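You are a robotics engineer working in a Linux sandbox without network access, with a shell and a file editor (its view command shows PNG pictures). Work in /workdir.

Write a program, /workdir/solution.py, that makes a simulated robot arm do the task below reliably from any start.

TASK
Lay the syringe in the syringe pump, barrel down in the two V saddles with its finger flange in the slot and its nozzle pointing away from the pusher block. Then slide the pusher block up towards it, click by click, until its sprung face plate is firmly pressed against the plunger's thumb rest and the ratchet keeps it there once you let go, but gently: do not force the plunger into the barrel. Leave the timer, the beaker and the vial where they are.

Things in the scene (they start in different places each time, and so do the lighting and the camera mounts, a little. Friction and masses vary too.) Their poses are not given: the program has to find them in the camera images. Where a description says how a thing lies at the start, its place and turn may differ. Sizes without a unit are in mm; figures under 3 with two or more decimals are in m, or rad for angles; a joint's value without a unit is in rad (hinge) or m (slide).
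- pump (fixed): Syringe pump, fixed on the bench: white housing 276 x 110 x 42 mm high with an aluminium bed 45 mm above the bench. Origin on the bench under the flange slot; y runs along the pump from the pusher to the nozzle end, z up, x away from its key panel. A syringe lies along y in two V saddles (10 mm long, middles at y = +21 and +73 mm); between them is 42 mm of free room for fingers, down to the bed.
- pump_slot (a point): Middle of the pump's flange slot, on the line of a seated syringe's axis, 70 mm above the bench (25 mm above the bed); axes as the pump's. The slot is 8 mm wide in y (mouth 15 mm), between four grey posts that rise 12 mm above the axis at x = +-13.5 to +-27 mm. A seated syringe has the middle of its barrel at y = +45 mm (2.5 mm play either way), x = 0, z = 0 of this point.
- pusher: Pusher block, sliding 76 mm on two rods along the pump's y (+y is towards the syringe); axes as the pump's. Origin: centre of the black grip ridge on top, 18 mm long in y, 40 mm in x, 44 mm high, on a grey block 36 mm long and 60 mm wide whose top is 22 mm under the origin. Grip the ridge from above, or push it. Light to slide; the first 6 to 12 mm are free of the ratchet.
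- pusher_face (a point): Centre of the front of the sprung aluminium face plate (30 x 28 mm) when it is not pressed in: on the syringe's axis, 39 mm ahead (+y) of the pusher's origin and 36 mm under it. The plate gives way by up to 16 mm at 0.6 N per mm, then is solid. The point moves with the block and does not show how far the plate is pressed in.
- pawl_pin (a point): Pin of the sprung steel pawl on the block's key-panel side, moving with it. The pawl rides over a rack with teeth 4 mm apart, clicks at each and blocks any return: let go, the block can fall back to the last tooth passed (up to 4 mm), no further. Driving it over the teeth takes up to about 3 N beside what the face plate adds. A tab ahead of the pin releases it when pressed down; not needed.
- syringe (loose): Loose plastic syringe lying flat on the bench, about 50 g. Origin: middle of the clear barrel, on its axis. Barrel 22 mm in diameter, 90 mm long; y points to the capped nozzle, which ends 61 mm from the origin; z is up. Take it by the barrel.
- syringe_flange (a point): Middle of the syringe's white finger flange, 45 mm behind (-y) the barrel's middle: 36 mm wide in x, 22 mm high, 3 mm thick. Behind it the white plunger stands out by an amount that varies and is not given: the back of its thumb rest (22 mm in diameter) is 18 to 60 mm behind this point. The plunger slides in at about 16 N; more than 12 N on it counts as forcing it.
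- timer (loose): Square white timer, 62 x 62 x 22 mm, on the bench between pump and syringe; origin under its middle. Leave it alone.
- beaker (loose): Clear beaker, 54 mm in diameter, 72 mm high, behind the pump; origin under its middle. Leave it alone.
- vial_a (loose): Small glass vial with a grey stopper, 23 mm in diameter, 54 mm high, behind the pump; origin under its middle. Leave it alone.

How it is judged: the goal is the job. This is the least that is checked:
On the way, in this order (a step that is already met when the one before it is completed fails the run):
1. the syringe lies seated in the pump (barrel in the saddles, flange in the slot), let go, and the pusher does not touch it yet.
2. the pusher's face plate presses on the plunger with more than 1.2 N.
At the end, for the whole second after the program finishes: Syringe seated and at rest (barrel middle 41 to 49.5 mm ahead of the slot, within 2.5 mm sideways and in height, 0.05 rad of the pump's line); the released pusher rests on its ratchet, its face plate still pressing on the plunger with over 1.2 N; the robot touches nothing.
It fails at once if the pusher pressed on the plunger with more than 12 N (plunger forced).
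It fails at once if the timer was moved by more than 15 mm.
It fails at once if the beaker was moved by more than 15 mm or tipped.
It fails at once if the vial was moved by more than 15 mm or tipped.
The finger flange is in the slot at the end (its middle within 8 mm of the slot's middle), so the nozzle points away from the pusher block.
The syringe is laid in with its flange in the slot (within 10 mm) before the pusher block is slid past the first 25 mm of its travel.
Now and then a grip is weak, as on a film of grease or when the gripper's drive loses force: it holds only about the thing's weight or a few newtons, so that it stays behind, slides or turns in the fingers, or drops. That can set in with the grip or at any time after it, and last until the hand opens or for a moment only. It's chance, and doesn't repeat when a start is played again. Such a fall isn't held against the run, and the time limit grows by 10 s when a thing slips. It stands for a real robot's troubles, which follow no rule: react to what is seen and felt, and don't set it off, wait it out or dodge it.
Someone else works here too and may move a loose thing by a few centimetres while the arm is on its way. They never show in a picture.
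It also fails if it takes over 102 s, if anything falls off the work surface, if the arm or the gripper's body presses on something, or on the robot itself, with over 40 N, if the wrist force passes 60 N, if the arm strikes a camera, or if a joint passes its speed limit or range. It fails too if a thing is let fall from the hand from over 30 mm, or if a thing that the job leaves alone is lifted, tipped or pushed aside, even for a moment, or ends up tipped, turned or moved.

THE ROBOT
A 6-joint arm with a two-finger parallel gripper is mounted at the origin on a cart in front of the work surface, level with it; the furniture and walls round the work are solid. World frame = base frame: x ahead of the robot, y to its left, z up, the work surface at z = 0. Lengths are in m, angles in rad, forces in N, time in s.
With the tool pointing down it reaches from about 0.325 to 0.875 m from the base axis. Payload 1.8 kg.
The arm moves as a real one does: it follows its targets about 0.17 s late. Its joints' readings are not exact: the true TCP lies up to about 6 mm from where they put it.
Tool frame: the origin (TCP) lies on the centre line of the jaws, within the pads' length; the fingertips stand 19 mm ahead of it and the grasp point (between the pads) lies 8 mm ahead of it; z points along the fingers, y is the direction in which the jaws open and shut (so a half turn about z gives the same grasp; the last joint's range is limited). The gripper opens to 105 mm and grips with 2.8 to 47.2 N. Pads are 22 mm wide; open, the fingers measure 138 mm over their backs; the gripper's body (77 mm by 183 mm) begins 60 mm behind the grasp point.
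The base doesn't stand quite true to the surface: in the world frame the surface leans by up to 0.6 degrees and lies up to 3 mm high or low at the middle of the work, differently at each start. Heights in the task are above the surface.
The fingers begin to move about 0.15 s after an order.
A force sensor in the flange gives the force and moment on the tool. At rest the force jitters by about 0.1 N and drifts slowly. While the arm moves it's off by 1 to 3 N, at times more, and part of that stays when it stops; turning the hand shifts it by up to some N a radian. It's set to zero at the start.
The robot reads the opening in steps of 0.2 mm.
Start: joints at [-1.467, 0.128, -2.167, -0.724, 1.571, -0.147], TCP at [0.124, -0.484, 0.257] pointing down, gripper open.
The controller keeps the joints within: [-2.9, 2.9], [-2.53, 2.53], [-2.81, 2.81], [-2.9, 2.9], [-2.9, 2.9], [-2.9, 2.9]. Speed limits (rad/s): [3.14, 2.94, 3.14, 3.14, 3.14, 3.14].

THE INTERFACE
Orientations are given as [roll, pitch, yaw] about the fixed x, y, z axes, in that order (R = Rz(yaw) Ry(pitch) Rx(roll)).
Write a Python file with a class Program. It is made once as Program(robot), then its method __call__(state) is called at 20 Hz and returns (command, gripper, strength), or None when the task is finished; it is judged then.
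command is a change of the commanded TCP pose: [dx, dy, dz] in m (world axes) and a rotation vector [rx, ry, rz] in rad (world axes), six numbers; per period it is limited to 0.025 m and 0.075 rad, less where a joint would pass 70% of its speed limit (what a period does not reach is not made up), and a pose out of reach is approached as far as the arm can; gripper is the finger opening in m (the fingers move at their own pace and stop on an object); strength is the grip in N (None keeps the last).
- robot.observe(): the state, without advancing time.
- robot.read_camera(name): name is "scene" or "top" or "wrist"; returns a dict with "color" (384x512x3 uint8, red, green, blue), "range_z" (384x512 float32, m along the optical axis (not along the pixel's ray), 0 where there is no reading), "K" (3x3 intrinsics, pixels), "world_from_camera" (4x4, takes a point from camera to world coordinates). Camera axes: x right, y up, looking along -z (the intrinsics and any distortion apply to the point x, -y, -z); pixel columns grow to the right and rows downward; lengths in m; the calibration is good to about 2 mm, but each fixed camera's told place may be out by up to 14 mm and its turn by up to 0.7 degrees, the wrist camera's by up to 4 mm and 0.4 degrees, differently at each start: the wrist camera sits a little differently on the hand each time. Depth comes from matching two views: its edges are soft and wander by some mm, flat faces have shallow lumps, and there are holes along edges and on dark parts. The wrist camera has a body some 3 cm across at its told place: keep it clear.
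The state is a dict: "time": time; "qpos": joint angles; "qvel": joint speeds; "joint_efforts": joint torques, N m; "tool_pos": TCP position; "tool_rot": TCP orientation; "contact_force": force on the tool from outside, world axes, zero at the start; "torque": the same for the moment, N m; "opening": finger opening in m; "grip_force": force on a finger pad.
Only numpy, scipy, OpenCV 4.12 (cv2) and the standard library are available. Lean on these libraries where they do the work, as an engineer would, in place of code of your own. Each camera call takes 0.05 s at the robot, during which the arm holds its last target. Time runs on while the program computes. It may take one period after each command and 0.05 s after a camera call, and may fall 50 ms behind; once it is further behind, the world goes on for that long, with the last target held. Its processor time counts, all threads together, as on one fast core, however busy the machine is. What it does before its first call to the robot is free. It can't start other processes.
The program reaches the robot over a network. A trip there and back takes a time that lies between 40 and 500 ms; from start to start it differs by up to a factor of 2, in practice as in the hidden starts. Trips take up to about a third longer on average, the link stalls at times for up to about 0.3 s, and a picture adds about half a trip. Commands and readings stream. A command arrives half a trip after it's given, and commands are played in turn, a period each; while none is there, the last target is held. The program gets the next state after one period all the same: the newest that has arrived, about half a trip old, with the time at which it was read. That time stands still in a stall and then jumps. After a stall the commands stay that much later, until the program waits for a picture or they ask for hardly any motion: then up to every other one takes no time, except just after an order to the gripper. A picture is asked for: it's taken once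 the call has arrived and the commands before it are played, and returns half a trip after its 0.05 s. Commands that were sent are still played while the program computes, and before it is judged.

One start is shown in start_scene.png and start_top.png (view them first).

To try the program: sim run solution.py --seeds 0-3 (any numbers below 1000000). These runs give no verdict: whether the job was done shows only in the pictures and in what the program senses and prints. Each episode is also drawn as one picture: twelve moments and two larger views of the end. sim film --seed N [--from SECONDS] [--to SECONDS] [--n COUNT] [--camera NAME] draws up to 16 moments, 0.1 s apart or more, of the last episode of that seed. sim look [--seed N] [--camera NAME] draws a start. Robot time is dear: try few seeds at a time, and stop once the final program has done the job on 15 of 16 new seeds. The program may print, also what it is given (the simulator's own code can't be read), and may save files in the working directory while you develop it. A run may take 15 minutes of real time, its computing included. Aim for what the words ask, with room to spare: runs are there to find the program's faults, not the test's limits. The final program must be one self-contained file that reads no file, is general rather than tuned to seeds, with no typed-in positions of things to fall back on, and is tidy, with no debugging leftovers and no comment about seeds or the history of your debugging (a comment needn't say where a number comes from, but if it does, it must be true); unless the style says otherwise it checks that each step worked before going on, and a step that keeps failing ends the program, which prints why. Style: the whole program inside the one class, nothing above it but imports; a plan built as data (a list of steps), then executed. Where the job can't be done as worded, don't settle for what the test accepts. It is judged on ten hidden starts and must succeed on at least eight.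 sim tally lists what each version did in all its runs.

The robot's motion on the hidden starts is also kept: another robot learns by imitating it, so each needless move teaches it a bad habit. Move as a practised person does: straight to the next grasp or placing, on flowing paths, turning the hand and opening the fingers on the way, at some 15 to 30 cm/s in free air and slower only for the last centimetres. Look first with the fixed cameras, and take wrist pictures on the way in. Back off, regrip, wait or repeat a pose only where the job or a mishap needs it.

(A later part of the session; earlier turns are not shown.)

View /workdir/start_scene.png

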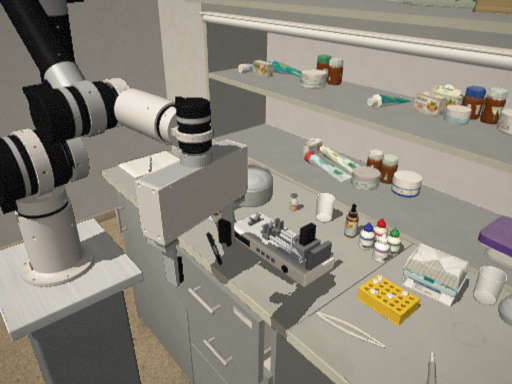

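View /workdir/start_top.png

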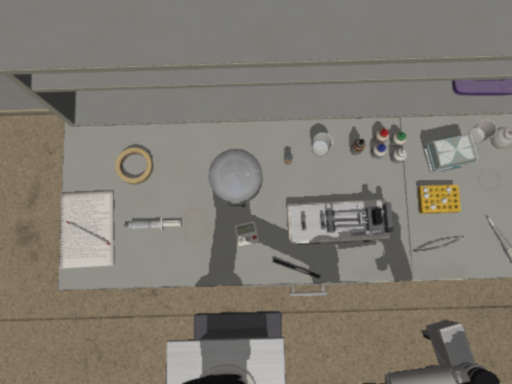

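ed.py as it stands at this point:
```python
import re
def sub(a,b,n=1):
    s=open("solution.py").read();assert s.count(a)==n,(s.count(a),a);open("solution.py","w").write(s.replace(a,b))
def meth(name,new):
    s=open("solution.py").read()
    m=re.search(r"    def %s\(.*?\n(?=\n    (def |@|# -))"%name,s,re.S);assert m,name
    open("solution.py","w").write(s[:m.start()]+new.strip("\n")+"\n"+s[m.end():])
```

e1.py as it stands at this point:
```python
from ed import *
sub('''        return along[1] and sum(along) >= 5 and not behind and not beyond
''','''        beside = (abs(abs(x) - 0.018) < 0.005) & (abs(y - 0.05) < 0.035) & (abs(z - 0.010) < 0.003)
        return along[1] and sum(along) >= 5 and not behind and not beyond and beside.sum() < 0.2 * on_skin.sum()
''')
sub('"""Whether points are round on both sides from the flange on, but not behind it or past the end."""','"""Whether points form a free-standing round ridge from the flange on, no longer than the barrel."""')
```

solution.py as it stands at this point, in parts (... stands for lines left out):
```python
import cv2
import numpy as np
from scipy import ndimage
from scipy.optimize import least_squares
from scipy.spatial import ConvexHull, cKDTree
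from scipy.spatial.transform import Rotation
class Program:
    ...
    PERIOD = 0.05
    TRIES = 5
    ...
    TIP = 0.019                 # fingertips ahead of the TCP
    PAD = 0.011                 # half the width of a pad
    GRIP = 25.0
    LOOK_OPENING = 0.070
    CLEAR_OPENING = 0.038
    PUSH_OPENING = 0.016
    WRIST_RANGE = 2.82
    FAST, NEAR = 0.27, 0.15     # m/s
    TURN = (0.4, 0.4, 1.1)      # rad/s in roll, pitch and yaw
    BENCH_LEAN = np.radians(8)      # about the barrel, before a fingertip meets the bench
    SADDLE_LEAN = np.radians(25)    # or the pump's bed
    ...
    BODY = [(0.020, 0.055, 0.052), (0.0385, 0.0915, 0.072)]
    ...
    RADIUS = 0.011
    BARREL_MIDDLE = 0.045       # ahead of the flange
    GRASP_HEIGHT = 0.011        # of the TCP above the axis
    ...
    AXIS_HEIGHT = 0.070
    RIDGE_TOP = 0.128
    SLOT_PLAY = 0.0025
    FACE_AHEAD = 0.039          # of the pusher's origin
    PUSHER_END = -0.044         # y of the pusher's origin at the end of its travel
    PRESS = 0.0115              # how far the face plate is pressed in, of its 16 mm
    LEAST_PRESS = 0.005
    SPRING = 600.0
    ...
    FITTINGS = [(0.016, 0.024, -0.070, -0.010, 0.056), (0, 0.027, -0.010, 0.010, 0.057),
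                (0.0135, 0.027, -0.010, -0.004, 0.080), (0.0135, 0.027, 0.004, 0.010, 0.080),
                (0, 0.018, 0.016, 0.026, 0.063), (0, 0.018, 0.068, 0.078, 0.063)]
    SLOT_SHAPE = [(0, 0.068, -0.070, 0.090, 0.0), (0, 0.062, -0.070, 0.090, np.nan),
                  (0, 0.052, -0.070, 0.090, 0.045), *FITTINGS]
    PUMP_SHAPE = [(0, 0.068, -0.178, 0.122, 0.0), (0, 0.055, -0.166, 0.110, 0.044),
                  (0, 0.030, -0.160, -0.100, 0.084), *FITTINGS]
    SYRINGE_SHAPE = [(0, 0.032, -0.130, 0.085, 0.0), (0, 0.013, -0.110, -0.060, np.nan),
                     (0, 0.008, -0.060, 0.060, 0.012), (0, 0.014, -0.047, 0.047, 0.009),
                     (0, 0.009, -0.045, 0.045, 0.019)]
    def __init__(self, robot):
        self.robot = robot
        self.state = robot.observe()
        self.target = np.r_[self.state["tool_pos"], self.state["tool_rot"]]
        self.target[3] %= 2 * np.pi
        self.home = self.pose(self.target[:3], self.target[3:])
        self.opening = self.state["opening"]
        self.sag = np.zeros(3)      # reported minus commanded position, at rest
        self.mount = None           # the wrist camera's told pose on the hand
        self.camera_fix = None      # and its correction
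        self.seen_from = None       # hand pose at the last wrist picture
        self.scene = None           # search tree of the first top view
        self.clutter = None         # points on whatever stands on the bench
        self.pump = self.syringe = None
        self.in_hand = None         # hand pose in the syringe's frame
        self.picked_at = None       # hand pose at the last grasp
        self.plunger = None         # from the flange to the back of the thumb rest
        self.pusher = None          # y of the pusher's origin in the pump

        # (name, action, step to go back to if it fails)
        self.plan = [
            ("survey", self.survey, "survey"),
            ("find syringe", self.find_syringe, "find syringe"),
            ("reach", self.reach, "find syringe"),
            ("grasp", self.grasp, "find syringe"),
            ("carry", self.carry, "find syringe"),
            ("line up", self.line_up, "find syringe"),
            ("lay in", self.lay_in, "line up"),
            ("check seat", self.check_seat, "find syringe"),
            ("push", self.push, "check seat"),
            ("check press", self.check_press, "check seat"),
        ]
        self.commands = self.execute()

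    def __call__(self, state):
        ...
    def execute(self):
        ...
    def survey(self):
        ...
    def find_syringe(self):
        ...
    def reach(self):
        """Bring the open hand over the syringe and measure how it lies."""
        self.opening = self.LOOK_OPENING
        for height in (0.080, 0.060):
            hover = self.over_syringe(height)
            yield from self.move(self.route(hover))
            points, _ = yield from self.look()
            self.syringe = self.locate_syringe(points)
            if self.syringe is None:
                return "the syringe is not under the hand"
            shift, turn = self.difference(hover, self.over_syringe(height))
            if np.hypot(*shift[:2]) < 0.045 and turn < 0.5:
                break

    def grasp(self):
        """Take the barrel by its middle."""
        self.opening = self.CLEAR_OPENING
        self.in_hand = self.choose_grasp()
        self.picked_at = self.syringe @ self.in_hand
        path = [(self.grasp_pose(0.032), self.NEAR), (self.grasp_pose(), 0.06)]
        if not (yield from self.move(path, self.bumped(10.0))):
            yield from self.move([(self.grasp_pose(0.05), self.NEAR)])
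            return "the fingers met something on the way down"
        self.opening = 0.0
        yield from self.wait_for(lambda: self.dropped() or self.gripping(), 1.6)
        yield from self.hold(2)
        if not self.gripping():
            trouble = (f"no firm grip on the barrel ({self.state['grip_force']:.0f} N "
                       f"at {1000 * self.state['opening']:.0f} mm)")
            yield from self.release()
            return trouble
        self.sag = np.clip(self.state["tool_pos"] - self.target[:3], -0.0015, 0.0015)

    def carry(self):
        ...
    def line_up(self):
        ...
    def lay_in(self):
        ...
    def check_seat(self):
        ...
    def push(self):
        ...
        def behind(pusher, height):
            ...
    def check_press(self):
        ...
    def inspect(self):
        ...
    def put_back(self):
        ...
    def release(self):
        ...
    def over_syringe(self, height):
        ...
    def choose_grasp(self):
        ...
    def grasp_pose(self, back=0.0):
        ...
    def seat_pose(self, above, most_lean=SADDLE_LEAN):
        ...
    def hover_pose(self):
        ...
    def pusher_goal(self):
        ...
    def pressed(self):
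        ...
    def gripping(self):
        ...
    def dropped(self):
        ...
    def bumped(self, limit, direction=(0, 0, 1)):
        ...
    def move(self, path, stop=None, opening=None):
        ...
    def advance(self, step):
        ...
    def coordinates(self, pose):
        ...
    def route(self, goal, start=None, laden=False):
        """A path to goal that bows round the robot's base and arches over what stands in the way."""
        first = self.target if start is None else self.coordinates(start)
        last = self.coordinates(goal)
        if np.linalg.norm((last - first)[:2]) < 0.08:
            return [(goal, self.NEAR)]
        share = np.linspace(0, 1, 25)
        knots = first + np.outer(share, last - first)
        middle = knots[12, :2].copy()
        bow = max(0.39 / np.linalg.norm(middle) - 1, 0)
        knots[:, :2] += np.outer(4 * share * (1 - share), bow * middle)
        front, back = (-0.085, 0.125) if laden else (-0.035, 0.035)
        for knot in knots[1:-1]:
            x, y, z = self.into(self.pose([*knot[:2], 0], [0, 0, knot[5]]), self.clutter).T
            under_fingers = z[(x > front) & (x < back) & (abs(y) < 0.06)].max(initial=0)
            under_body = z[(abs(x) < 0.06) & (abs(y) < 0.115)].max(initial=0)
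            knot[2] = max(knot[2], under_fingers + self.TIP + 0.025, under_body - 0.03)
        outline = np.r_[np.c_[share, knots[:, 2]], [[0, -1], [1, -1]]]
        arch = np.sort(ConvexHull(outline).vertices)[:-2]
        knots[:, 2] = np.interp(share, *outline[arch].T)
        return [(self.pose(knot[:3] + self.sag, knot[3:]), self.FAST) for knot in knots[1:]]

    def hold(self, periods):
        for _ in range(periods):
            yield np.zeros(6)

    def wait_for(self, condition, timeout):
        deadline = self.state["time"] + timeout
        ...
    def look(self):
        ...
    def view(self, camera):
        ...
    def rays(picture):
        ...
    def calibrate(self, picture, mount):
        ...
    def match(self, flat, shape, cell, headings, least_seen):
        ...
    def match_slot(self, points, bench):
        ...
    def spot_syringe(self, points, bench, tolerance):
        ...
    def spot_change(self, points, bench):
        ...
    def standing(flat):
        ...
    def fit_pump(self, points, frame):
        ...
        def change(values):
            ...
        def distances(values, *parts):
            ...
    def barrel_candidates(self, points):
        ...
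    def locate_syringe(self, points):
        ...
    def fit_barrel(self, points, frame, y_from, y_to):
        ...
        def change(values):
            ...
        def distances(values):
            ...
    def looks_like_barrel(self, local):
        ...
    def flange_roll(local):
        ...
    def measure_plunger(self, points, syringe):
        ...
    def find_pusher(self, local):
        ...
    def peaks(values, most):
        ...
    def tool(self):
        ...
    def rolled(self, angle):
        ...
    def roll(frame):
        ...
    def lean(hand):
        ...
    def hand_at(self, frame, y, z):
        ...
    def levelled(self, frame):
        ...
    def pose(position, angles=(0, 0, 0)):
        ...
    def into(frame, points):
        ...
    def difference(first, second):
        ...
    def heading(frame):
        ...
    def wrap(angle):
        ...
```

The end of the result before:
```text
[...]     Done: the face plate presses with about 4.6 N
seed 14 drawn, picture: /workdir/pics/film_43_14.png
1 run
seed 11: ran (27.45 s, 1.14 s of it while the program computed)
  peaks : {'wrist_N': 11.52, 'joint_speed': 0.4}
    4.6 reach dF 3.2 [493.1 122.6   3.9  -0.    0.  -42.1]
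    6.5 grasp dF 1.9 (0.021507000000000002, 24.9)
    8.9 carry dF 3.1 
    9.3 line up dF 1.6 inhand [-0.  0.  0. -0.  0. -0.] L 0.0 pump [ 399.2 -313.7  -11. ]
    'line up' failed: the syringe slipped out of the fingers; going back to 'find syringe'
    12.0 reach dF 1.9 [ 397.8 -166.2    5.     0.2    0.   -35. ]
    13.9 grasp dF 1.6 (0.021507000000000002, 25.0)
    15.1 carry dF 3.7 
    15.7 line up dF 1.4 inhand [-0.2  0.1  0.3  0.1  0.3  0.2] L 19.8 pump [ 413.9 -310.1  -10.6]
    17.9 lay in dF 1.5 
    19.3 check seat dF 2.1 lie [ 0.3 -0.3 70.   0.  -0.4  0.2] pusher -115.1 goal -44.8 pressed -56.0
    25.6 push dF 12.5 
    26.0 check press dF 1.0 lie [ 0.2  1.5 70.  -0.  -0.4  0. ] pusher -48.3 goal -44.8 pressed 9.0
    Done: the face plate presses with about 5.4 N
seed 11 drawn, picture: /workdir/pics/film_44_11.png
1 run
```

```bash
cd /workdir; cat > e1.py <<'E'
from ed import *
sub('''        front, back = (-0.085, 0.125) if laden else (-0.035, 0.035)
        for knot in knots[1:-1]:
            x, y, z = self.into(self.pose([*knot[:2], 0], [0, 0, knot[5]]), self.clutter).T
            under_fingers = z[(x > front) & (x < back) & (abs(y) < 0.06)].max(initial=0)
            under_body = z[(abs(x) < 0.06) & (abs(y) < 0.115)].max(initial=0)
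            knot[2] = max(knot[2], under_fingers + self.TIP + 0.025, under_body - 0.03)
''','''        for knot in knots[1:-1]:
            knot[2] = self.safe_height(knot, laden)
''')
sub('''    def hold(self''','''    def safe_height(self, knot, laden=False):
        """The knot's height, raised if the fingers, their load or the hand's body would brush something."""
        front, back = (-0.085, 0.125) if laden else (-0.035, 0.035)
        x, y, z = self.into(self.pose([*knot[:2], 0], [0, 0, knot[5]]), self.clutter).T
        under_fingers = z[(x > front) & (x < back) & (abs(y) < 0.07)].max(initial=0)
        under_body = z[(abs(x) < 0.06) & (abs(y) < 0.115)].max(initial=0)
        return max(knot[2], under_fingers + self.TIP + 0.025, under_body - 0.03)

    def hold(self''')
sub("[:2]) < 0.08:","[:2]) < 0.03:")
sub('''            hover = self.over_syringe(height)
''','''            hover = self.over_syringe(height)
            hover[2, 3] = self.safe_height(self.coordinates(hover))
''')
sub('''        yield from self.wait_for(lambda: self.dropped() or self.gripping(), 1.6)
        yield from self.hold(2)
''','''        yield from self.wait_for(lambda: self.state["opening"] < 2 * self.RADIUS + 0.001, 1.6)
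        yield from self.wait_for(self.gripping, 0.25)
''')
sub('''"""Bring the open hand over the syringe and measure how it lies."""''','''"""Bring the open hand over the syringe and measure how it lies; once more if it was far off."""''')
sub("        self.sag = np.zeros(3)      # reported minus commanded position, at rest","        self.sag = np.zeros(3)      # reported minus commanded position, taken while the fingers close")
E
python3 e1.py; (cat solution.py wrap.txt; cat <<'E'

W=Program
class Program(W):
    k=0
    def locate_syringe(s,p):
        if s.robot.step=="line up" and not s.k:
            s.k=1;return None
        return super().locate_syringe(p)
E
) > inj.py; sim run inj.py --seeds 5 | grep -v KEY; cat solution.py; python3 -m pyflakes solution.py; awk 'length>120' solution.py
```

```text
seed 5: ran (30.42 s, 1.27 s of it while the program computed)
  peaks (forces smoothed over 0.04 s; joint_speed as a share of its limit): {'wrist_N': 12.99, 'joint_speed': 0.36}
  printed:
    4.5 reach dF 3.6 [451.5  10.5   8.    0.5   0.  -34.2]
    6.5 grasp dF 2.6 (0.021507000000000002, 25.0)
    8.7 carry dF 2.5 
    13.4 line up dF 2.4 inhand [-0.   0.  -2.5 -0.   8.  -0. ] L 0.0 pump [ 504.8 -325.6   -4.9]
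    'line up' failed: the syringe has slid or turned too far in the fingers; going back to 'find syringe'
    14.7 reach dF 1.2 [450.7   8.7   8.    0.5  -0.  -34.2]
    16.6 grasp dF 2.3 (0.021507000000000002, 25.0)
    18.8 carry dF 2.7 
    19.2 line up dF 1.7 inhand [-0.3  0.7 -2.3  0.   7.8 -0.2] L 56.9 pump [ 504.7 -325.1   -4.8]
    21.3 lay in dF 1.5 
    22.9 check seat dF 2.0 lie [ 0.3 -1.1 70.   0.2 -0.3 -0.1] pusher -113.0 goal -81.9 pressed -16.1
    28.4 push dF 12.6 
    28.9 check press dF 1.8 lie [ 0.3  1.4 69.9  0.2 -0.3  0. ] pusher -83.9 goal -81.9 pressed 10.5
    Done: the face plate presses with about 6.3 N
seed 5 drawn, picture: /workdir/pics/film_45_5.png
1 run
import cv2
import numpy as np
from scipy import ndimage
from scipy.optimize import least_squares
from scipy.spatial import ConvexHull, cKDTree
from scipy.spatial.transform import Rotation


class Program:
    """Lays the syringe in the pump and brings the pusher up against its plunger.

    Poses are 4x4 matrices in the world frame, lengths are in m. A syringe's pose
    has its origin in the flange, the pump's on the bench under the slot. Each step
    is a generator of arm commands that returns None, or the reason why it failed.
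    """

    PERIOD = 0.05
    TRIES = 5

    # Hand
    TIP = 0.019                 # fingertips ahead of the TCP
    PAD = 0.011                 # half the width of a pad
    GRIP = 25.0
    LOOK_OPENING = 0.070
    CLEAR_OPENING = 0.038
    PUSH_OPENING = 0.016
    WRIST_RANGE = 2.82
    FAST, NEAR = 0.27, 0.15     # m/s
    TURN = (0.4, 0.4, 1.1)      # rad/s in roll, pitch and yaw
    BENCH_LEAN = np.radians(8)      # about the barrel, before a fingertip meets the bench
    SADDLE_LEAN = np.radians(25)    # or the pump's bed
    # Finger carriages and housing: (half size in x, in y, underside behind the TCP).
    BODY = [(0.020, 0.055, 0.052), (0.0385, 0.0915, 0.072)]

    # Syringe
    RADIUS = 0.011
    BARREL_MIDDLE = 0.045       # ahead of the flange
    GRASP_HEIGHT = 0.011        # of the TCP above the axis

    # Pump
    AXIS_HEIGHT = 0.070
    RIDGE_TOP = 0.128
    SLOT_PLAY = 0.0025
    FACE_AHEAD = 0.039          # of the pusher's origin
    PUSHER_END = -0.044         # y of the pusher's origin at the end of its travel
    PRESS = 0.0115              # how far the face plate is pressed in, of its 16 mm
    LEAST_PRESS = 0.005
    SPRING = 600.0

    # Shapes seen from above: (|x| from, |x| to, y from, y to, height or nan for any), later over earlier.
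    FITTINGS = [(0.016, 0.024, -0.070, -0.010, 0.056), (0, 0.027, -0.010, 0.010, 0.057),
                (0.0135, 0.027, -0.010, -0.004, 0.080), (0.0135, 0.027, 0.004, 0.010, 0.080),
                (0, 0.018, 0.016, 0.026, 0.063), (0, 0.018, 0.068, 0.078, 0.063)]
    SLOT_SHAPE = [(0, 0.068, -0.070, 0.090, 0.0), (0, 0.062, -0.070, 0.090, np.nan),
                  (0, 0.052, -0.070, 0.090, 0.045), *FITTINGS]
    PUMP_SHAPE = [(0, 0.068, -0.178, 0.122, 0.0), (0, 0.055, -0.166, 0.110, 0.044),
                  (0, 0.030, -0.160, -0.100, 0.084), *FITTINGS]
    SYRINGE_SHAPE = [(0, 0.032, -0.130, 0.085, 0.0), (0, 0.013, -0.110, -0.060, np.nan),
                     (0, 0.008, -0.060, 0.060, 0.012), (0, 0.014, -0.047, 0.047, 0.009),
                     (0, 0.009, -0.045, 0.045, 0.019)]

    def __init__(self, robot):
        self.robot = robot
        self.state = robot.observe()
        self.target = np.r_[self.state["tool_pos"], self.state["tool_rot"]]
        self.target[3] %= 2 * np.pi
        self.home = self.pose(self.target[:3], self.target[3:])
        self.opening = self.state["opening"]
        self.sag = np.zeros(3)      # reported minus commanded position, taken while the fingers close
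        self.mount = None           # the wrist camera's told pose on the hand
        self.camera_fix = None      # and its correction
        self.seen_from = None       # hand pose at the last wrist picture
        self.scene = None           # search tree of the first top view
        self.clutter = None         # points on whatever stands on the bench
        self.pump = self.syringe = None
        self.in_hand = None         # hand pose in the syringe's frame
        self.picked_at = None       # hand pose at the last grasp
        self.plunger = None         # from the flange to the back of the thumb rest
        self.pusher = None          # y of the pusher's origin in the pump

        # (name, action, step to go back to if it fails)
        self.plan = [
            ("survey", self.survey, "survey"),
            ("find syringe", self.find_syringe, "find syringe"),
            ("reach", self.reach, "find syringe"),
            ("grasp", self.grasp, "find syringe"),
            ("carry", self.carry, "find syringe"),
            ("line up", self.line_up, "find syringe"),
            ("lay in", self.lay_in, "line up"),
            ("check seat", self.check_seat, "find syringe"),
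            ("push", self.push, "check seat"),
            ("check press", self.check_press, "check seat"),
        ]
        self.commands = self.execute()

    def __call__(self, state):
        self.state = state
        command = next(self.commands, None)
        return None if command is None else (command, self.opening, self.GRIP)

    def execute(self):
        names = [name for name, _, _ in self.plan]
        failures = dict.fromkeys(names, 0)
        index = 0
        while index < len(self.plan):
            name, action, fallback = self.plan[index]
            trouble = yield from action()
            if trouble is None:
                index += 1
                continue
            failures[name] += 1
            if failures[name] == self.TRIES:
                print(f"Giving up, '{name}' keeps failing: {trouble}")
                return
            print(f"'{name}' failed: {trouble}; going back to '{fallback}'")
            index = names.index(fallback)
        print(f"Done: the face plate presses with about {self.SPRING * self.pressed():.1f} N")

    # ------------------------------------------------------------------ steps

    def survey(self):
        """Calibrate the wrist camera and find the pump and the syringe from above."""
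        yield from self.hold(1)
        picture = self.robot.read_camera("wrist")
        self.mount = np.linalg.inv(self.tool()) @ picture["world_from_camera"]
        self.camera_fix = self.calibrate(picture, self.mount)
        if self.camera_fix is None:
            return "the wrist camera does not show the fingers"
        points, bench = self.view("top")
        flat = self.into(bench, points)
        self.scene, self.clutter = cKDTree(flat), self.standing(flat)
        rough, _ = self.match(flat, self.PUMP_SHAPE, 0.010, np.radians(np.arange(0, 360, 8)), 0.7)
        pump, misfit = self.match(flat[np.linalg.norm(flat - rough[:3, 3], axis=1) < 0.22], self.PUMP_SHAPE,
                                  0.004, self.heading(rough) + np.radians(np.arange(-6, 7, 1.5)), 0.6)
        if misfit > 0.017:
            return "no pump in sight"
        self.pump = pump
        self.syringe = self.spot_syringe(points, bench, 0.0055)
        if self.syringe is None:
            return "no syringe in sight"

    def find_syringe(self):
        """Unless its pose is known, look for the syringe: where it was lost, then from above."""
        if self.syringe is None:
            self.opening = self.LOOK_OPENING
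            yield from self.move(self.route(self.pose([*self.state["tool_pos"][:2], 0.18],
                                                      [np.pi, 0, self.target[5]])))
            points, _ = yield from self.look()
            self.syringe = self.locate_syringe(points)
        if self.syringe is None:
            self.syringe = self.spot_change(*self.view("top"))
        if self.syringe is None:
            yield from self.move(self.route(self.home))
            overview = self.view("top")
            self.syringe = self.spot_syringe(*overview, 0.0042)
            if self.syringe is None:
                self.syringe = self.spot_change(*overview)
        if self.syringe is None:
            return "no syringe in sight"

    def reach(self):
        """Bring the open hand over the syringe and measure how it lies; once more if it was far off."""
        self.opening = self.LOOK_OPENING
        for height in (0.080, 0.060):
            hover = self.over_syringe(height)
            hover[2, 3] = self.safe_height(self.coordinates(hover))
            yield from self.move(self.route(hover))
            points, _ = yield from self.look()
            self.syringe = self.locate_syringe(points)
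            if self.syringe is None:
                return "the syringe is not under the hand"
            shift, turn = self.difference(hover, self.over_syringe(height))
            if np.hypot(*shift[:2]) < 0.045 and turn < 0.5:
                break

    def grasp(self):
        """Take the barrel by its middle."""
        self.opening = self.CLEAR_OPENING
        self.in_hand = self.choose_grasp()
        self.picked_at = self.syringe @ self.in_hand
        path = [(self.grasp_pose(0.032), self.NEAR), (self.grasp_pose(), 0.06)]
        if not (yield from self.move(path, self.bumped(10.0))):
            yield from self.move([(self.grasp_pose(0.05), self.NEAR)])
            return "the fingers met something on the way down"
        self.opening = 0.0
        yield from self.wait_for(lambda: self.state["opening"] < 2 * self.RADIUS + 0.001, 1.6)
        yield from self.wait_for(self.gripping, 0.25)
        if not self.gripping():
            trouble = (f"no firm grip on the barrel ({self.state['grip_force']:.0f} N "
                       f"at {1000 * self.state['opening']:.0f} mm)")
            yield from self.release()
            return trouble
        self.sag = np.clip(self.state["tool_pos"] - self.target[:3], -0.0015, 0.0015)

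    def carry(self):
        """Take the syringe to just over the saddles."""
        lifted = self.pose([0, 0, 0.03]) @ self.grasp_pose()
        path = [(lifted, self.NEAR), *self.route(self.hover_pose(), start=lifted, laden=True)]
        if not (yield from self.move(path, self.dropped)):
            if np.linalg.norm(self.difference(lifted, self.tool())[0]) < 0.04:
                return "the syringe stayed behind"
            self.syringe = None
            return "the syringe slipped out of the fingers"

    def line_up(self):
        """Measure the pump and the syringe in the fingers in one picture."""
        points, bench = yield from self.look()
        if self.dropped():
            self.syringe = None
            return "the syringe slipped out of the fingers"
        pump = self.fit_pump(points, self.match_slot(points, bench))
        if pump is None:
            yield from self.put_back()
            return "the pump's slot is not in sight"
        self.pump = pump
        held = self.locate_syringe(points[self.into(pump, points)[:, 2] > 0.087])
        if held is not None:
            self.plunger = self.measure_plunger(points, held)
            in_hand = np.linalg.inv(held) @ self.seen_from
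            if abs(in_hand[1, 3] - self.BARREL_MIDDLE) < 0.007 and -in_hand[1, 0] > np.cos(0.3):
                self.in_hand = self.rolled(np.pi if in_hand[2, 2] > 0 else 0) @ in_hand
                return None
        yield from self.put_back()
        return "the syringe has slid or turned too far in the fingers"

    def lay_in(self):
        """Lower the flange into the slot and let go on the saddles."""
        bumped = self.bumped(8.0)
        path = [(self.seat_pose(0.032), 0.08), (self.seat_pose(0.008), 0.04), (self.seat_pose(0.0015), 0.02)]
        if not (yield from self.move(path, lambda: bumped() or self.dropped())):
            shift, _ = self.difference(self.seat_pose(0), self.tool())
            if shift[2] > 0.005:
                yield from self.move([(self.seat_pose(0.035), self.NEAR), (self.hover_pose(), self.NEAR)])
                if not self.dropped():
                    return "the syringe caught on something"
        yield from self.release()

    def check_seat(self):
        """Rise towards the pusher and see how the syringe lies and where the pusher stands."""
        lookout = self.hand_at(self.pump, 0.0, 0.162)
        clear = self.pose(self.target[:3] + self.sag, self.target[3:]) @ self.pose([0, 0, -0.04])
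        yield from self.move([(clear, self.NEAR), (lookout, self.NEAR)])
        return (yield from self.inspect())

    def push(self):
        """Push the ridge from behind with the sides of the fingers, slowly once the plate touches."""
        def behind(pusher, height):
            return self.hand_at(self.pump, pusher - 0.009 - self.PAD, height)

        if self.pressed() >= self.LEAST_PRESS:
            return
        self.opening = self.PUSH_OPENING
        high, low = 0.168, 0.123
        start, goal = self.pusher - 0.008, self.pusher_goal()
        touch = max(goal - self.PRESS - 0.002, start)
        path = [(behind(start - 0.004, high), 0.2), (behind(start - 0.002, low + 0.02), 0.1),
                (behind(start, low), 0.08), (behind(touch, low), 0.04), (behind(goal, low), 0.012)]
        if (yield from self.move(path, self.bumped(13.0, self.pump[:3, 1]))):
            yield from self.hold(2)
        reached = self.into(self.pump, self.target)[1] + 0.009 + self.PAD
        yield from self.move([(behind(reached - 0.016, low), 0.035),
                              (behind(reached - 0.020, high), 0.12),
                              (self.hand_at(self.pump, -0.02, 0.19), self.NEAR)],
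                             opening=(0.9, self.LOOK_OPENING))

    def check_press(self):
        trouble = yield from self.inspect()
        if trouble:
            return trouble
        if self.pressed() < self.LEAST_PRESS:
            return f"the face plate is pressed in by only {1000 * self.pressed():.1f} mm"

    # --------------------------------------------------------- parts of steps

    def inspect(self):
        """Measure the pump, the syringe in it and the pusher; return what is wrong, if anything."""
        points, bench = yield from self.look()
        pump = self.fit_pump(points, bench @ self.levelled(np.linalg.inv(bench) @ self.pump))
        if pump is not None:
            self.pump = pump
        local = self.into(self.pump, points)
        self.syringe = self.locate_syringe(points[(abs(local[:, 0]) < 0.07) & (local[:, 2] > 0.05)])
        if self.syringe is None:
            return "the syringe is not in the pump"
        self.plunger = self.plunger or self.measure_plunger(points, self.syringe)
< truncated lines 305-484 >
...s * smooth[..., None], axis=(0, 1)))
        points = np.dstack([rays * depth[..., None] + pose[:3, 3].astype(np.float32), normals])
        points = points[(depth > 0) & (points[..., 2] > -0.04) & (points[..., 2] < 0.17)]
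        points[:, 3:] /= np.linalg.norm(points[:, 3:], axis=1, keepdims=True) + 1e-20

        low = points[points[:, 2] < 0.035][::23]
        terms = np.c_[low[:, :2], np.ones(len(low))]
        plane = np.array([0, 0, np.percentile(low[:, 2], 35)])
        for band in (0.012, 0.008, 0.005, 0.004, 0.003):
            on = abs(low[:, 2] - terms @ plane) < band
            plane = np.linalg.lstsq(terms[on], low[on, 2], rcond=None)[0]
        return points, self.pose([0, 0, plane[2]], [plane[1], -plane[0], 0])

    @staticmethod
    def rays(picture):
        K = picture["K"]
        row, column = np.indices(picture["range_z"].shape)
        return np.dstack([(column - K[0, 2]) / K[0, 0], (K[1, 2] - row) / K[1, 1],
                          -np.ones(row.shape)]).astype(np.float32)

    def calibrate(self, picture, mount):
        """The shift of the wrist camera that puts three faces of the fingers where they belong."""
        depth = picture["range_z"]
        points = (self.rays(picture) * depth[..., None])[(depth > 0.08) & (depth < 0.2)]
        points = points @ mount[:3, :3].T + mount[:3, 3]
        shift = np.zeros(3)
        for band in (0.006, 0.003, 0.002, 0.0015):
            x, y, z = (points + shift).T
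            out = abs(y) - self.state["opening"] / 2
            side = (out > 0.0095) & (out < 0.014) & (abs(z + 0.008) < 0.016) & (abs(x - 0.010) < band)
            inner = (abs(out - 0.0088) < band) & (abs(z + 0.042) < 0.008) & (abs(x) < 0.005)
            pad_top = (abs(out - 0.005) < 0.003) & (abs(x) < 0.008) & (abs(z + 0.027) < band)
            left, right = inner & (y > 0), inner & (y < 0)
            if min(side.sum(), left.sum(), right.sum(), pad_top.sum()) < 10:
                return None
            shift -= [np.median(x[side]) - 0.010, (np.median(y[left]) + np.median(y[right])) / 2,
                      np.median(z[pad_top]) + 0.027]
        return self.pose(mount[:3, :3].T @ shift)

    def match(self, flat, shape, cell, headings, least_seen):
        """Best pose of a shape in the height map of points in the bench frame, and its rms misfit."""
        corner = flat[:, :2].min(axis=0)
        index = np.round((flat[:, :2] - corner) / cell).astype(int)
        size = index.max(axis=0) + 1
        index = np.ravel_multi_index(index.T, size)
        ceiling = np.nanmax([part[4] for part in shape]) + 0.01
        count = np.bincount(index, minlength=size.prod()).reshape(size)
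        total = np.bincount(index, np.clip(flat[:, 2], 0, ceiling), size.prod()).reshape(size)
        height = np.float32(total / np.maximum(count, 1))
        weight = np.float32(np.minimum(count / np.percentile(count[count > 0], 25), 1) ** 2)

        reach = int(np.hypot(shape[0][1], np.abs(shape[0][2:4]).max()) / cell) + 1
        u, v = cell * np.mgrid[-reach:reach + 1, -reach:reach + 1]
        found = []
        for heading in headings:
            x, y = abs(u * np.cos(heading) + v * np.sin(heading)), v * np.cos(heading) - u * np.sin(heading)
            model = np.full(u.shape, np.nan, np.float32)
            for x0, x1, y0, y1, top in shape:
                model[(x >= x0) & (x <= x1) & (y >= y0) & (y <= y1)] = top
            mask, model = np.float32(np.isfinite(model)), np.nan_to_num(model)
            hh, hm, mm, seen = (cv2.filter2D(weight * image, -1, kernel, borderType=cv2.BORDER_CONSTANT)
                                for image, kernel in ((height ** 2, mask), (height, model), (1, model ** 2), (1, mask)))
            cost = np.where(seen > least_seen * mask.sum(), (hh - 2 * hm + mm) / np.maximum(seen, 1), np.inf)
            found.append((cost.min(), heading, np.unravel_index(cost.argmin(), size)))
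        cost, heading, at = min(found)
        return self.pose([*(corner + cell * np.array(at)), 0], [0, 0, heading]), np.sqrt(max(cost, 0))

    def match_slot(self, points, bench):
        """Rough pose of the pump in a wrist view, from what stands on its bed round the slot."""
        x, y, z = self.into(self.pump, points).T
        flat = self.into(bench, points[(abs(x) < 0.10) & (abs(y) < 0.12) & (z < 0.095)])
        headings = self.heading(self.pump) + np.radians(np.arange(-6, 7, 2))
        return bench @ self.match(flat, self.SLOT_SHAPE, 0.0015, headings, 0.4)[0]

    def spot_syringe(self, points, bench, tolerance):
        """Rough pose in a top view; which end is which is left to the wrist camera."""
        flat = self.into(bench, points)
        flat = flat[abs(np.hypot(flat[:, 0], flat[:, 1]) - 0.58) < 0.30]
        middle, misfit = self.match(flat, self.SYRINGE_SHAPE, 0.005, np.radians(np.arange(0, 360, 10)), 0.85)
        if middle[:3, 1] @ self.pump[:3, 1] < 0:
            middle = middle @ self.pose([0, 0, 0], [0, 0, np.pi])
        return middle @ self.pose([0, -self.BARREL_MIDDLE, self.RADIUS]) if misfit < tolerance else None

    def spot_change(self, points, bench):
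        """Where most has appeared in a top view since the survey: a syringe that fell on or against something."""
        flat = self.standing(self.into(bench, points))
        new = flat[self.scene.query(flat)[0] > 0.009]
        crowds = cKDTree(new).query_ball_point(new, 0.04) if len(new) else [[]]
        crowd = max(crowds, key=len)
        if len(crowd) < 30:
            return None
        middle = self.pose(new[crowd].mean(axis=0), [0, 0, self.heading(self.pump)])
        return middle @ self.pose([0, -self.BARREL_MIDDLE, 0])

    @staticmethod
    def standing(flat):
        return flat[(flat[:, 2] > 0.012) & (flat[:, 2] < 0.15) & (np.hypot(flat[:, 0], flat[:, 1]) > 0.25)]

    def fit_pump(self, points, frame):
        """Refine the pump's pose on its posts, rods and bed, leaving out where a syringe may lie."""
        def change(values):
            return self.pose(values[:3], [0, 0, values[3]])

        def distances(values, *parts):
            moved = change(values)
            posts, rods, bed = (self.into(moved, part) for part in parts)
            box = abs(abs(posts) - [0.02025, 0.007, 0.060]) - [0.00675, 0.003, 0.022]
            return np.r_[np.linalg.norm(np.maximum(box, 0), axis=1) + np.minimum(box.max(axis=1), 0),
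                         np.hypot(abs(rods[:, 0]) - 0.020, rods[:, 2] - 0.0533) - 0.004, bed[:, 2] - 0.045]

        for _ in range(2):
            x, y, z = (local := self.into(frame, points)).T
            posts = local[(abs(abs(x) - 0.025) < 0.006) & (abs(y) < 0.014) & (abs(z - 0.075) < 0.011)]
            rods = local[(abs(abs(x) - 0.020) < 0.006) & (abs(y + 0.054) < 0.040) & (abs(z - 0.056) < 0.004)]
            bed = local[(abs(abs(x) - 0.038) < 0.007) & (abs(y) < 0.04) & (abs(z - 0.045) < 0.004)][::10]
            if min(np.sum(posts[:, 1] > 0), np.sum(posts[:, 1] < 0), len(rods), len(bed)) < 30:
                return None
            fit = least_squares(distances, np.zeros(4), args=(posts, rods, bed), loss="soft_l1", f_scale=0.001,
                                x_scale=[0.001, 0.001, 0.001, 0.02], ftol=1e-4)
            frame = frame @ change(fit.x)
        return frame if np.median(abs(fit.fun[:len(posts)])) < 0.0015 else None

    def barrel_candidates(self, points):
        """Rough frames on lines where surface normals meet one radius deep, the likeliest first."""
        points = points[(points[:, 5] > 0.6) & (points[:, 5] < 0.98)]
        if len(points) < 200:
            return []
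        points = points[::1 + len(points) // 12000]
        centres = points[:, :3] - self.RADIUS * points[:, 3:]
        chance = cKDTree(centres).query_ball_point(centres, 0.002, return_length=True).astype(float)
        random = np.random.default_rng(0)
        found = []
        while len(found) < 80 and chance.max() > 6:
            offsets = centres - centres[random.choice(len(centres), p=chance ** 2 / np.sum(chance ** 2))]
            distance = np.linalg.norm(offsets, axis=1)
            chance[distance < 0.012] = 0
            if np.sum(distance < 0.012) < 20:
                continue
            line = cv2.fitLine(offsets[distance < 0.012], cv2.DIST_L2, 0, 0.01, 0.01).ravel()
            axis, near = line[:3], np.flatnonzero(distance < 0.06)
            on = near[np.linalg.norm(np.cross(offsets[near] - line[3:], axis), axis=1) < 0.0025]
            lean = points[on, 3:] @ np.cross(axis, [0, 0, 1])
            found.append((min(np.sum(lean > 0.2), np.sum(lean < -0.2)), on, axis))
        found.sort(key=lambda line: -line[0])
        return [self.pose(centres[on].mean(axis=0), [np.arcsin(axis[2]), 0, np.arctan2(-axis[0], axis[1])])
                for score, on, axis in found[:8] if score > 20]

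    def locate_syringe(self, points):
        """The syringe's pose in a wrist view, or None."""
        for rough in self.barrel_candidates(points):
            near = points[np.linalg.norm(self.into(rough, points) * [1, 0.2, 1], axis=1) < 0.04]
            barrel = self.fit_barrel(near, rough, -0.03, 0.03)
            if barrel is None:
                continue
            # The flange's square shoulders stand out of the round barrel.
            x, y, z = self.into(barrel, near).T
            shoulders = (np.hypot(x, z) > 0.0125) & (abs(x) < 0.0125) & (abs(z - 0.009) < 0.004)
            for flange in self.peaks(y[shoulders & (abs(y) > 0.014) & (abs(y) < 0.075)], 3):
                frame = barrel @ self.pose([0, flange, 0], [0, 0, np.pi if flange > 0 else 0])
                frame = self.fit_barrel(near, frame, 0.005, 0.085)
                if frame is not None and self.looks_like_barrel(local := self.into(frame, near)):
                    return frame @ self.rolled(self.flange_roll(local))
        return None

    def fit_barrel(self, points, frame, y_from, y_to):
        """Move a frame onto the axis of the cylinder that best fits the points round it."""
        def change(values):
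            return self.pose([values[0], 0, values[1]], [values[2], 0, values[3]])

        def distances(values):
            return np.hypot(*self.into(change(values), skin)[:, ::2].T) - self.RADIUS

        x, y, z = (local := self.into(frame, points)).T
        skin = local[(abs(np.hypot(x, z) - self.RADIUS) < 0.003) & (y > y_from) & (y < y_to) & (z > 0.005)]
        if len(skin) < 150:
            return None
        fit = least_squares(distances, np.zeros(4), loss="soft_l1", f_scale=0.001,
                            x_scale=[0.001, 0.001, 0.03, 0.03], ftol=1e-4, max_nfev=15)
        return frame @ change(fit.x)

    def looks_like_barrel(self, local):
        """Whether points form a free-standing round ridge from the flange on, no longer than the barrel."""
        x, y, z = local.T
        over = (abs(x) < 0.010) & (abs(z - 0.005) < 0.012)
        on_skin = over & (abs(np.hypot(x, z) - self.RADIUS) < 0.0015)
        patches = [[-0.010, -0.006, 0.006, 0.010], np.r_[-0.013, -0.004, np.arange(0.005, 0.11, 0.01)]]
        good, every = (np.histogram2d(x[which], y[which], patches)[0] for which in (on_skin, over))
        behind, _, *along, beyond = (good > 0.6 * every + 2).all(axis=0)
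        beside = (abs(abs(x) - 0.018) < 0.005) & (abs(y - 0.05) < 0.035) & (abs(z - 0.010) < 0.003)
        return along[1] and sum(along) >= 5 and not behind and not beyond and beside.sum() < 0.2 * on_skin.sum()

    @staticmethod
    def flange_roll(local):
        """How far the flange is turned about the axis, from its upper outline; 0 if it lies flat."""
        x, y, z = local.T
        columns = np.arange(-0.009, 0.0091, 0.002)
        plate = (abs(y) < 0.003) & (z < 0.023)
        outline = [z[plate & (abs(x - column) < 0.001)].max(initial=0) - 0.001 for column in columns]
        rolls = np.radians(np.arange(-89.5, 90))[:, None]
        model = np.minimum((0.011 - columns * np.sin(rolls)) / np.cos(rolls),
                           (0.018 * np.sign(rolls) + columns * np.cos(rolls)) / np.sin(rolls))
        roll = rolls[abs(model - outline).sum(axis=1).argmin(), 0]
        return roll if abs(roll) > np.radians(7) else 0.0

    def measure_plunger(self, points, syringe):
        """Distance from the flange to the back of the thumb rest, found by its rim; or None."""
        x, y, z = self.into(syringe @ self.rolled(-self.roll(syringe)), points).T
        rim = self.peaks(y[(abs(np.hypot(x, z) - 0.0108) < 0.002) & (z > 0.004) & (abs(y + 0.039) < 0.026)], 1)
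        return 0.0015 - rim[0] if rim else None

    def find_pusher(self, local):
        """The pusher's y, from the front edge of its ridge's top."""
        x, y, z = local.T
        top = y[(abs(x) < 0.016) & (abs(z - self.RIDGE_TOP) < 0.002) & (abs(y + 0.085) < 0.055)]
        return np.sort(top)[-8] - 0.0085 if len(top) > 40 else None

    @staticmethod
    def peaks(values, most):
        """Middles of the densest 4 mm clusters of values, the densest first."""
        found = []
        while len(values) and len(found) < most:
            close = abs(values[:, None] - values) < 0.002
            cluster = values[close[close.sum(axis=1).argmax()]]
            if len(cluster) < 6:
                break
            found.append(float(cluster.mean()))
            values = values[abs(values - found[-1]) > 0.008]
        return found

    # --------------------------------------------------------------- geometry

    def tool(self):
        return self.pose(self.state["tool_pos"], self.state["tool_rot"])

    def rolled(self, angle):
        return self.pose([0, 0, 0], [0, angle, 0])

    @staticmethod
    def roll(frame):
        """Turn of a frame about its own y, away from x being level."""
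        return np.arctan2(-frame[2, 0], frame[2, 2])

    @staticmethod
    def lean(hand):
        """Turn of the hand about y, away from pointing down."""
        return np.arctan2(-hand[0, 2], -hand[2, 2])

    def hand_at(self, frame, y, z):
        """Hand pointing down in a frame, its jaws along x and its camera on the -y side."""
        return frame @ self.pose([0, y, z], [np.pi, 0, -np.pi / 2])

    def levelled(self, frame):
        return self.pose(frame[:3, 3], [0, 0, self.heading(frame)])

    @staticmethod
    def pose(position, angles=(0, 0, 0)):
        matrix = np.eye(4)
        matrix[:3, :3], matrix[:3, 3] = Rotation.from_euler("xyz", angles).as_matrix(), position
        return matrix

    @staticmethod
    def into(frame, points):
        return (points[..., :3] - frame[:3, 3]) @ frame[:3, :3]

    @staticmethod
    def difference(first, second):
        return second[:3, 3] - first[:3, 3], Rotation.from_matrix(first[:3, :3].T @ second[:3, :3]).magnitude()

    @staticmethod
    def heading(frame):
        return np.arctan2(-frame[0, 1], frame[1, 1])

    @staticmethod
    def wrap(angle):
        return (angle + np.pi) % (2 * np.pi) - np.pi
solution.py:3:1: 'scipy.ndimage' imported but unused
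```

```bash
cd /workdir; sed -i '/^from scipy import ndimage/d' solution.py; python3 -m pyflakes solution.py; md5sum solution.py; sim run solution.py --seeds 100-107 | sed 's/(forces smoothed over 0.04 s; joint_speed as a share of its limit)//' | grep -v printed: | tee final.log
```

```text
a64dc53312c600059e7392ee96097871  solution.py
seed 100: ran (20.33 s, 0.71 s of it while the program computed)
  peaks : {'wrist_N': 10.93, 'joint_speed': 0.25}
    Done: the face plate presses with about 4.2 N
seed 101: ran (21.51 s, 0.72 s of it while the program computed)
  peaks : {'wrist_N': 12.24, 'joint_speed': 0.28}
    Done: the face plate presses with about 4.3 N
seed 102: ran (20.82 s, 0.63 s of it while the program computed)
  peaks : {'wrist_N': 10.28, 'joint_speed': 0.29}; upsets: ['syringe was moved 26 mm at 3.3 s']
    Done: the face plate presses with about 3.9 N
seed 103: ran (20.56 s, 0.61 s of it while the program computed)
  peaks : {'wrist_N': 13.2, 'joint_speed': 0.26}; upsets: ['syringe was moved 18 mm at 3.2 s']
    Done: the face plate presses with about 3.8 N
seed 104: ran (19.79 s, 0.72 s of it while the program computed)
  peaks : {'wrist_N': 11.55, 'joint_speed': 0.27}
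    Done: the face plate presses with about 5.3 N
seed 105: ran (20.87 s, 0.57 s of it while the program computed)
  peaks : {'wrist_N': 12.71, 'joint_speed': 0.22}; upsets: ['syringe was moved 29 mm at 3.8 s']
    Done: the face plate presses with about 3.5 N
seed 106: ran (20.69 s, 0.58 s of it while the program computed)
  peaks : {'wrist_N': 12.17, 'joint_speed': 0.28}
    Done: the face plate presses with about 4.3 N
seed 107: ran (20.15 s, 0.78 s of it while the program computed)
  peaks : {'wrist_N': 12.55, 'joint_speed': 0.34}
    Done: the face plate presses with about 4.9 N
seed 100 drawn, picture: /workdir/pics/film_53_100.png
seed 101 drawn, picture: /workdir/pics/film_53_101.png
seed 102 drawn, picture: /workdir/pics/film_53_102.png
seed 103 drawn, picture: /workdir/pics/film_53_103.png
seed 104 drawn, picture: /workdir/pics/film_53_104.png
seed 105 drawn, picture: /workdir/pics/film_53_105.png
seed 106 drawn, picture: /workdir/pics/film_53_106.png
seed 107 drawn, picture: /workdir/pics/film_53_107.png
8 run
```

```bash
cd /workdir; sim run solution.py --seeds 108-115 | sed 's/(forces smoothed over 0.04 s; joint_speed as a share of its limit)//' | grep -v printed: | tee -a final.log; python3 - <<'E'
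import cv2,glob,numpy as np
W=[];T=[]
for s in range(100,116):
    im=cv2.imread(sorted(glob.glob(f"/workdir/pics/film_*_{s}.png"))[-1])
    w=cv2.resize(im[790:1050,235:395],None,fx=1.3,fy=1.3,interpolation=cv2.INTER_CUBIC);cv2.putText(w,str(s),(2,16),0,.6,(0,0,255),2);W.append(w)
cv2.imwrite("/workdir/a.png",np.vstack([np.hstack(W[:8]),np.hstack(W[8:])]))
E
sim tally | tail -8
```

View /workdir/a.png

View /workdir/pics/film_53_105.png

```text
seed 108: ran (21.27 s, 0.64 s of it while the program computed)
  peaks : {'wrist_N': 13.13, 'joint_speed': 0.22}; upsets: ['syringe was moved 27 mm at 3.8 s']
    Done: the face plate presses with about 5.7 N
seed 109: ran (20.46 s, 0.64 s of it while the program computed)
  peaks : {'wrist_N': 12.23, 'joint_speed': 0.29}
    Done: the face plate presses with about 5.6 N
seed 110: ran (20.42 s, 0.71 s of it while the program computed)
  peaks : {'wrist_N': 12.89, 'joint_speed': 0.26}
    Done: the face plate presses with about 5.0 N
seed 111: ran (21.28 s, 0.68 s of it while the program computed)
  peaks : {'wrist_N': 12.65, 'joint_speed': 0.23}
    Done: the face plate presses with about 5.6 N
seed 112: ran (20.81 s, 0.78 s of it while the program computed)
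  peaks : {'wrist_N': 13.93, 'joint_speed': 0.27}
    Done: the face plate presses with about 4.0 N
seed 113: ran (20.93 s, 0.76 s of it while the program computed)
  peaks : {'wrist_N': 12.78, 'joint_speed': 0.24}
    Done: the face plate presses with about 6.1 N
seed 114: ran (20.87 s, 0.62 s of it while the program computed)
  peaks : {'wrist_N': 11.75, 'joint_speed': 0.32}
    Done: the face plate presses with about 4.1 N
seed 115: ran (23.42 s, 0.79 s of it while the program computed)
  peaks : {'wrist_N': 12.16, 'joint_speed': 0.4}
    'carry' failed: the syringe stayed behind; going back to 'find syringe'
    Done: the face plate presses with about 4.1 N
seed 108 drawn, picture: /workdir/pics/film_61_108.png
seed 109 drawn, picture: /workdir/pics/film_61_109.png
seed 110 drawn, picture: /workdir/pics/film_61_110.png
seed 111 drawn, picture: /workdir/pics/film_61_111.png
seed 112 drawn, picture: /workdir/pics/film_61_112.png
seed 113 drawn, picture: /workdir/pics/film_61_113.png
seed 114 drawn, picture: /workdir/pics/film_61_114.png
seed 115 drawn, picture: /workdir/pics/film_61_115.png
8 run
version 12, inj.py: 1 runs, on seeds 10; peak wrist force 14 N, highest fall 19 mm, largest shift of a thing to be left alone 0 mm
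version 13, inj.py: 1 runs, on seeds 14; peak wrist force 16 N, highest fall 84 mm, largest shift of a thing to be left alone 0 mm
version 14, inj.py: 1 runs, on seeds 11; peak wrist force 16 N, highest fall 35 mm, largest shift of a thing to be left alone 0 mm
version 15, inj.py: 1 runs, on seeds 10; peak wrist force 14 N, highest fall 13 mm, largest shift of a thing to be left alone 0 mm
version 16, inj.py: 1 runs, on seeds 14; peak wrist force 14 N, highest fall 95 mm, largest shift of a thing to be left alone 0 mm
version 17, inj.py: 1 runs, on seeds 11; peak wrist force 12 N, highest fall 35 mm, largest shift of a thing to be left alone 0 mm
version 18, inj.py: 1 runs, on seeds 5; peak wrist force 13 N, highest fall 0 mm, largest shift of a thing to be left alone 0 mm
version 19, solution.py as it stands: 16 runs, on seeds 100-115; peak wrist force 14 N, highest fall 0 mm, largest shift of a thing to be left alone 0 mm
```

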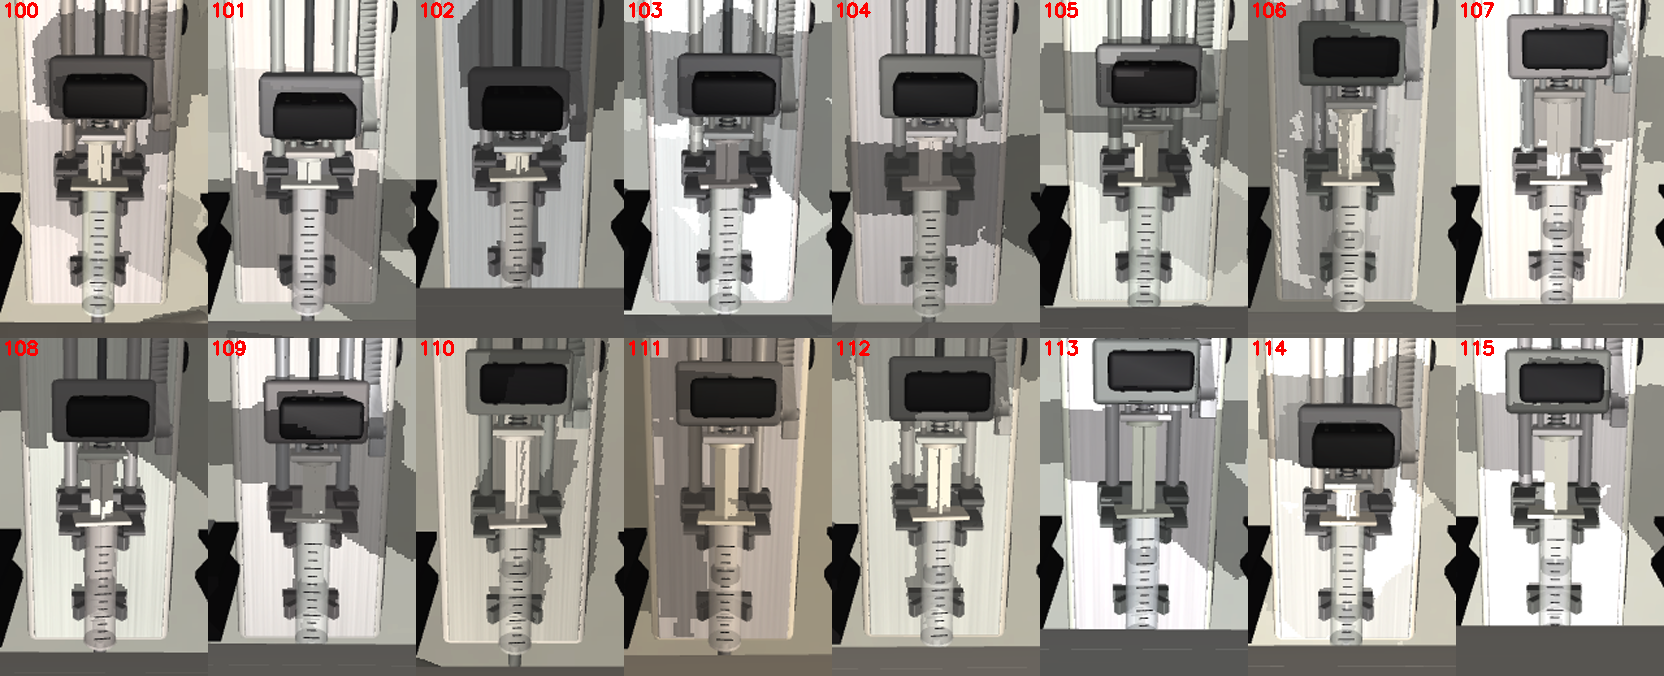

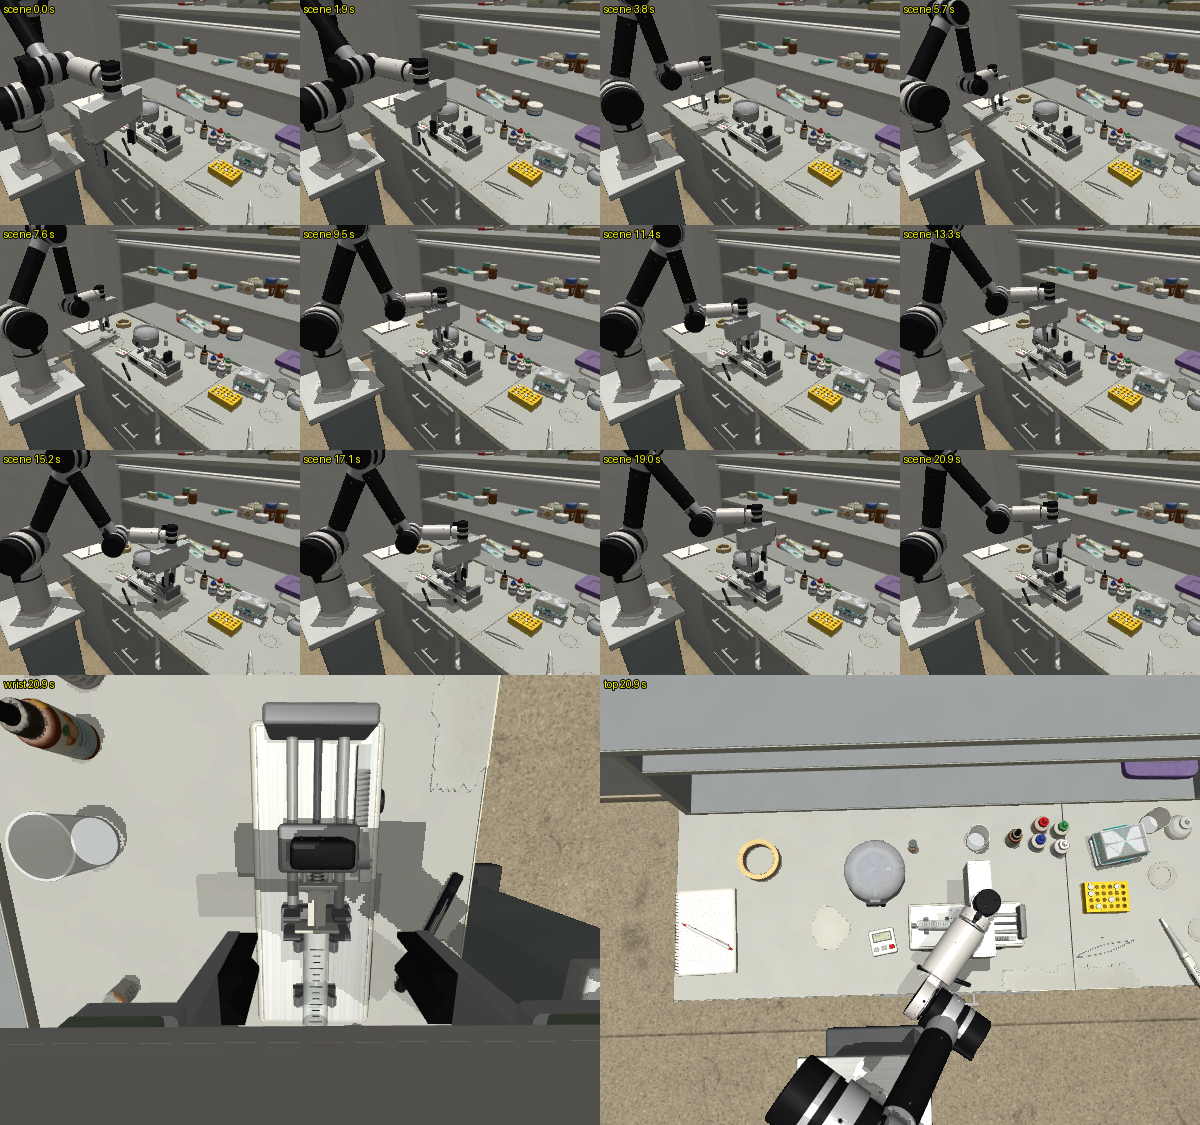

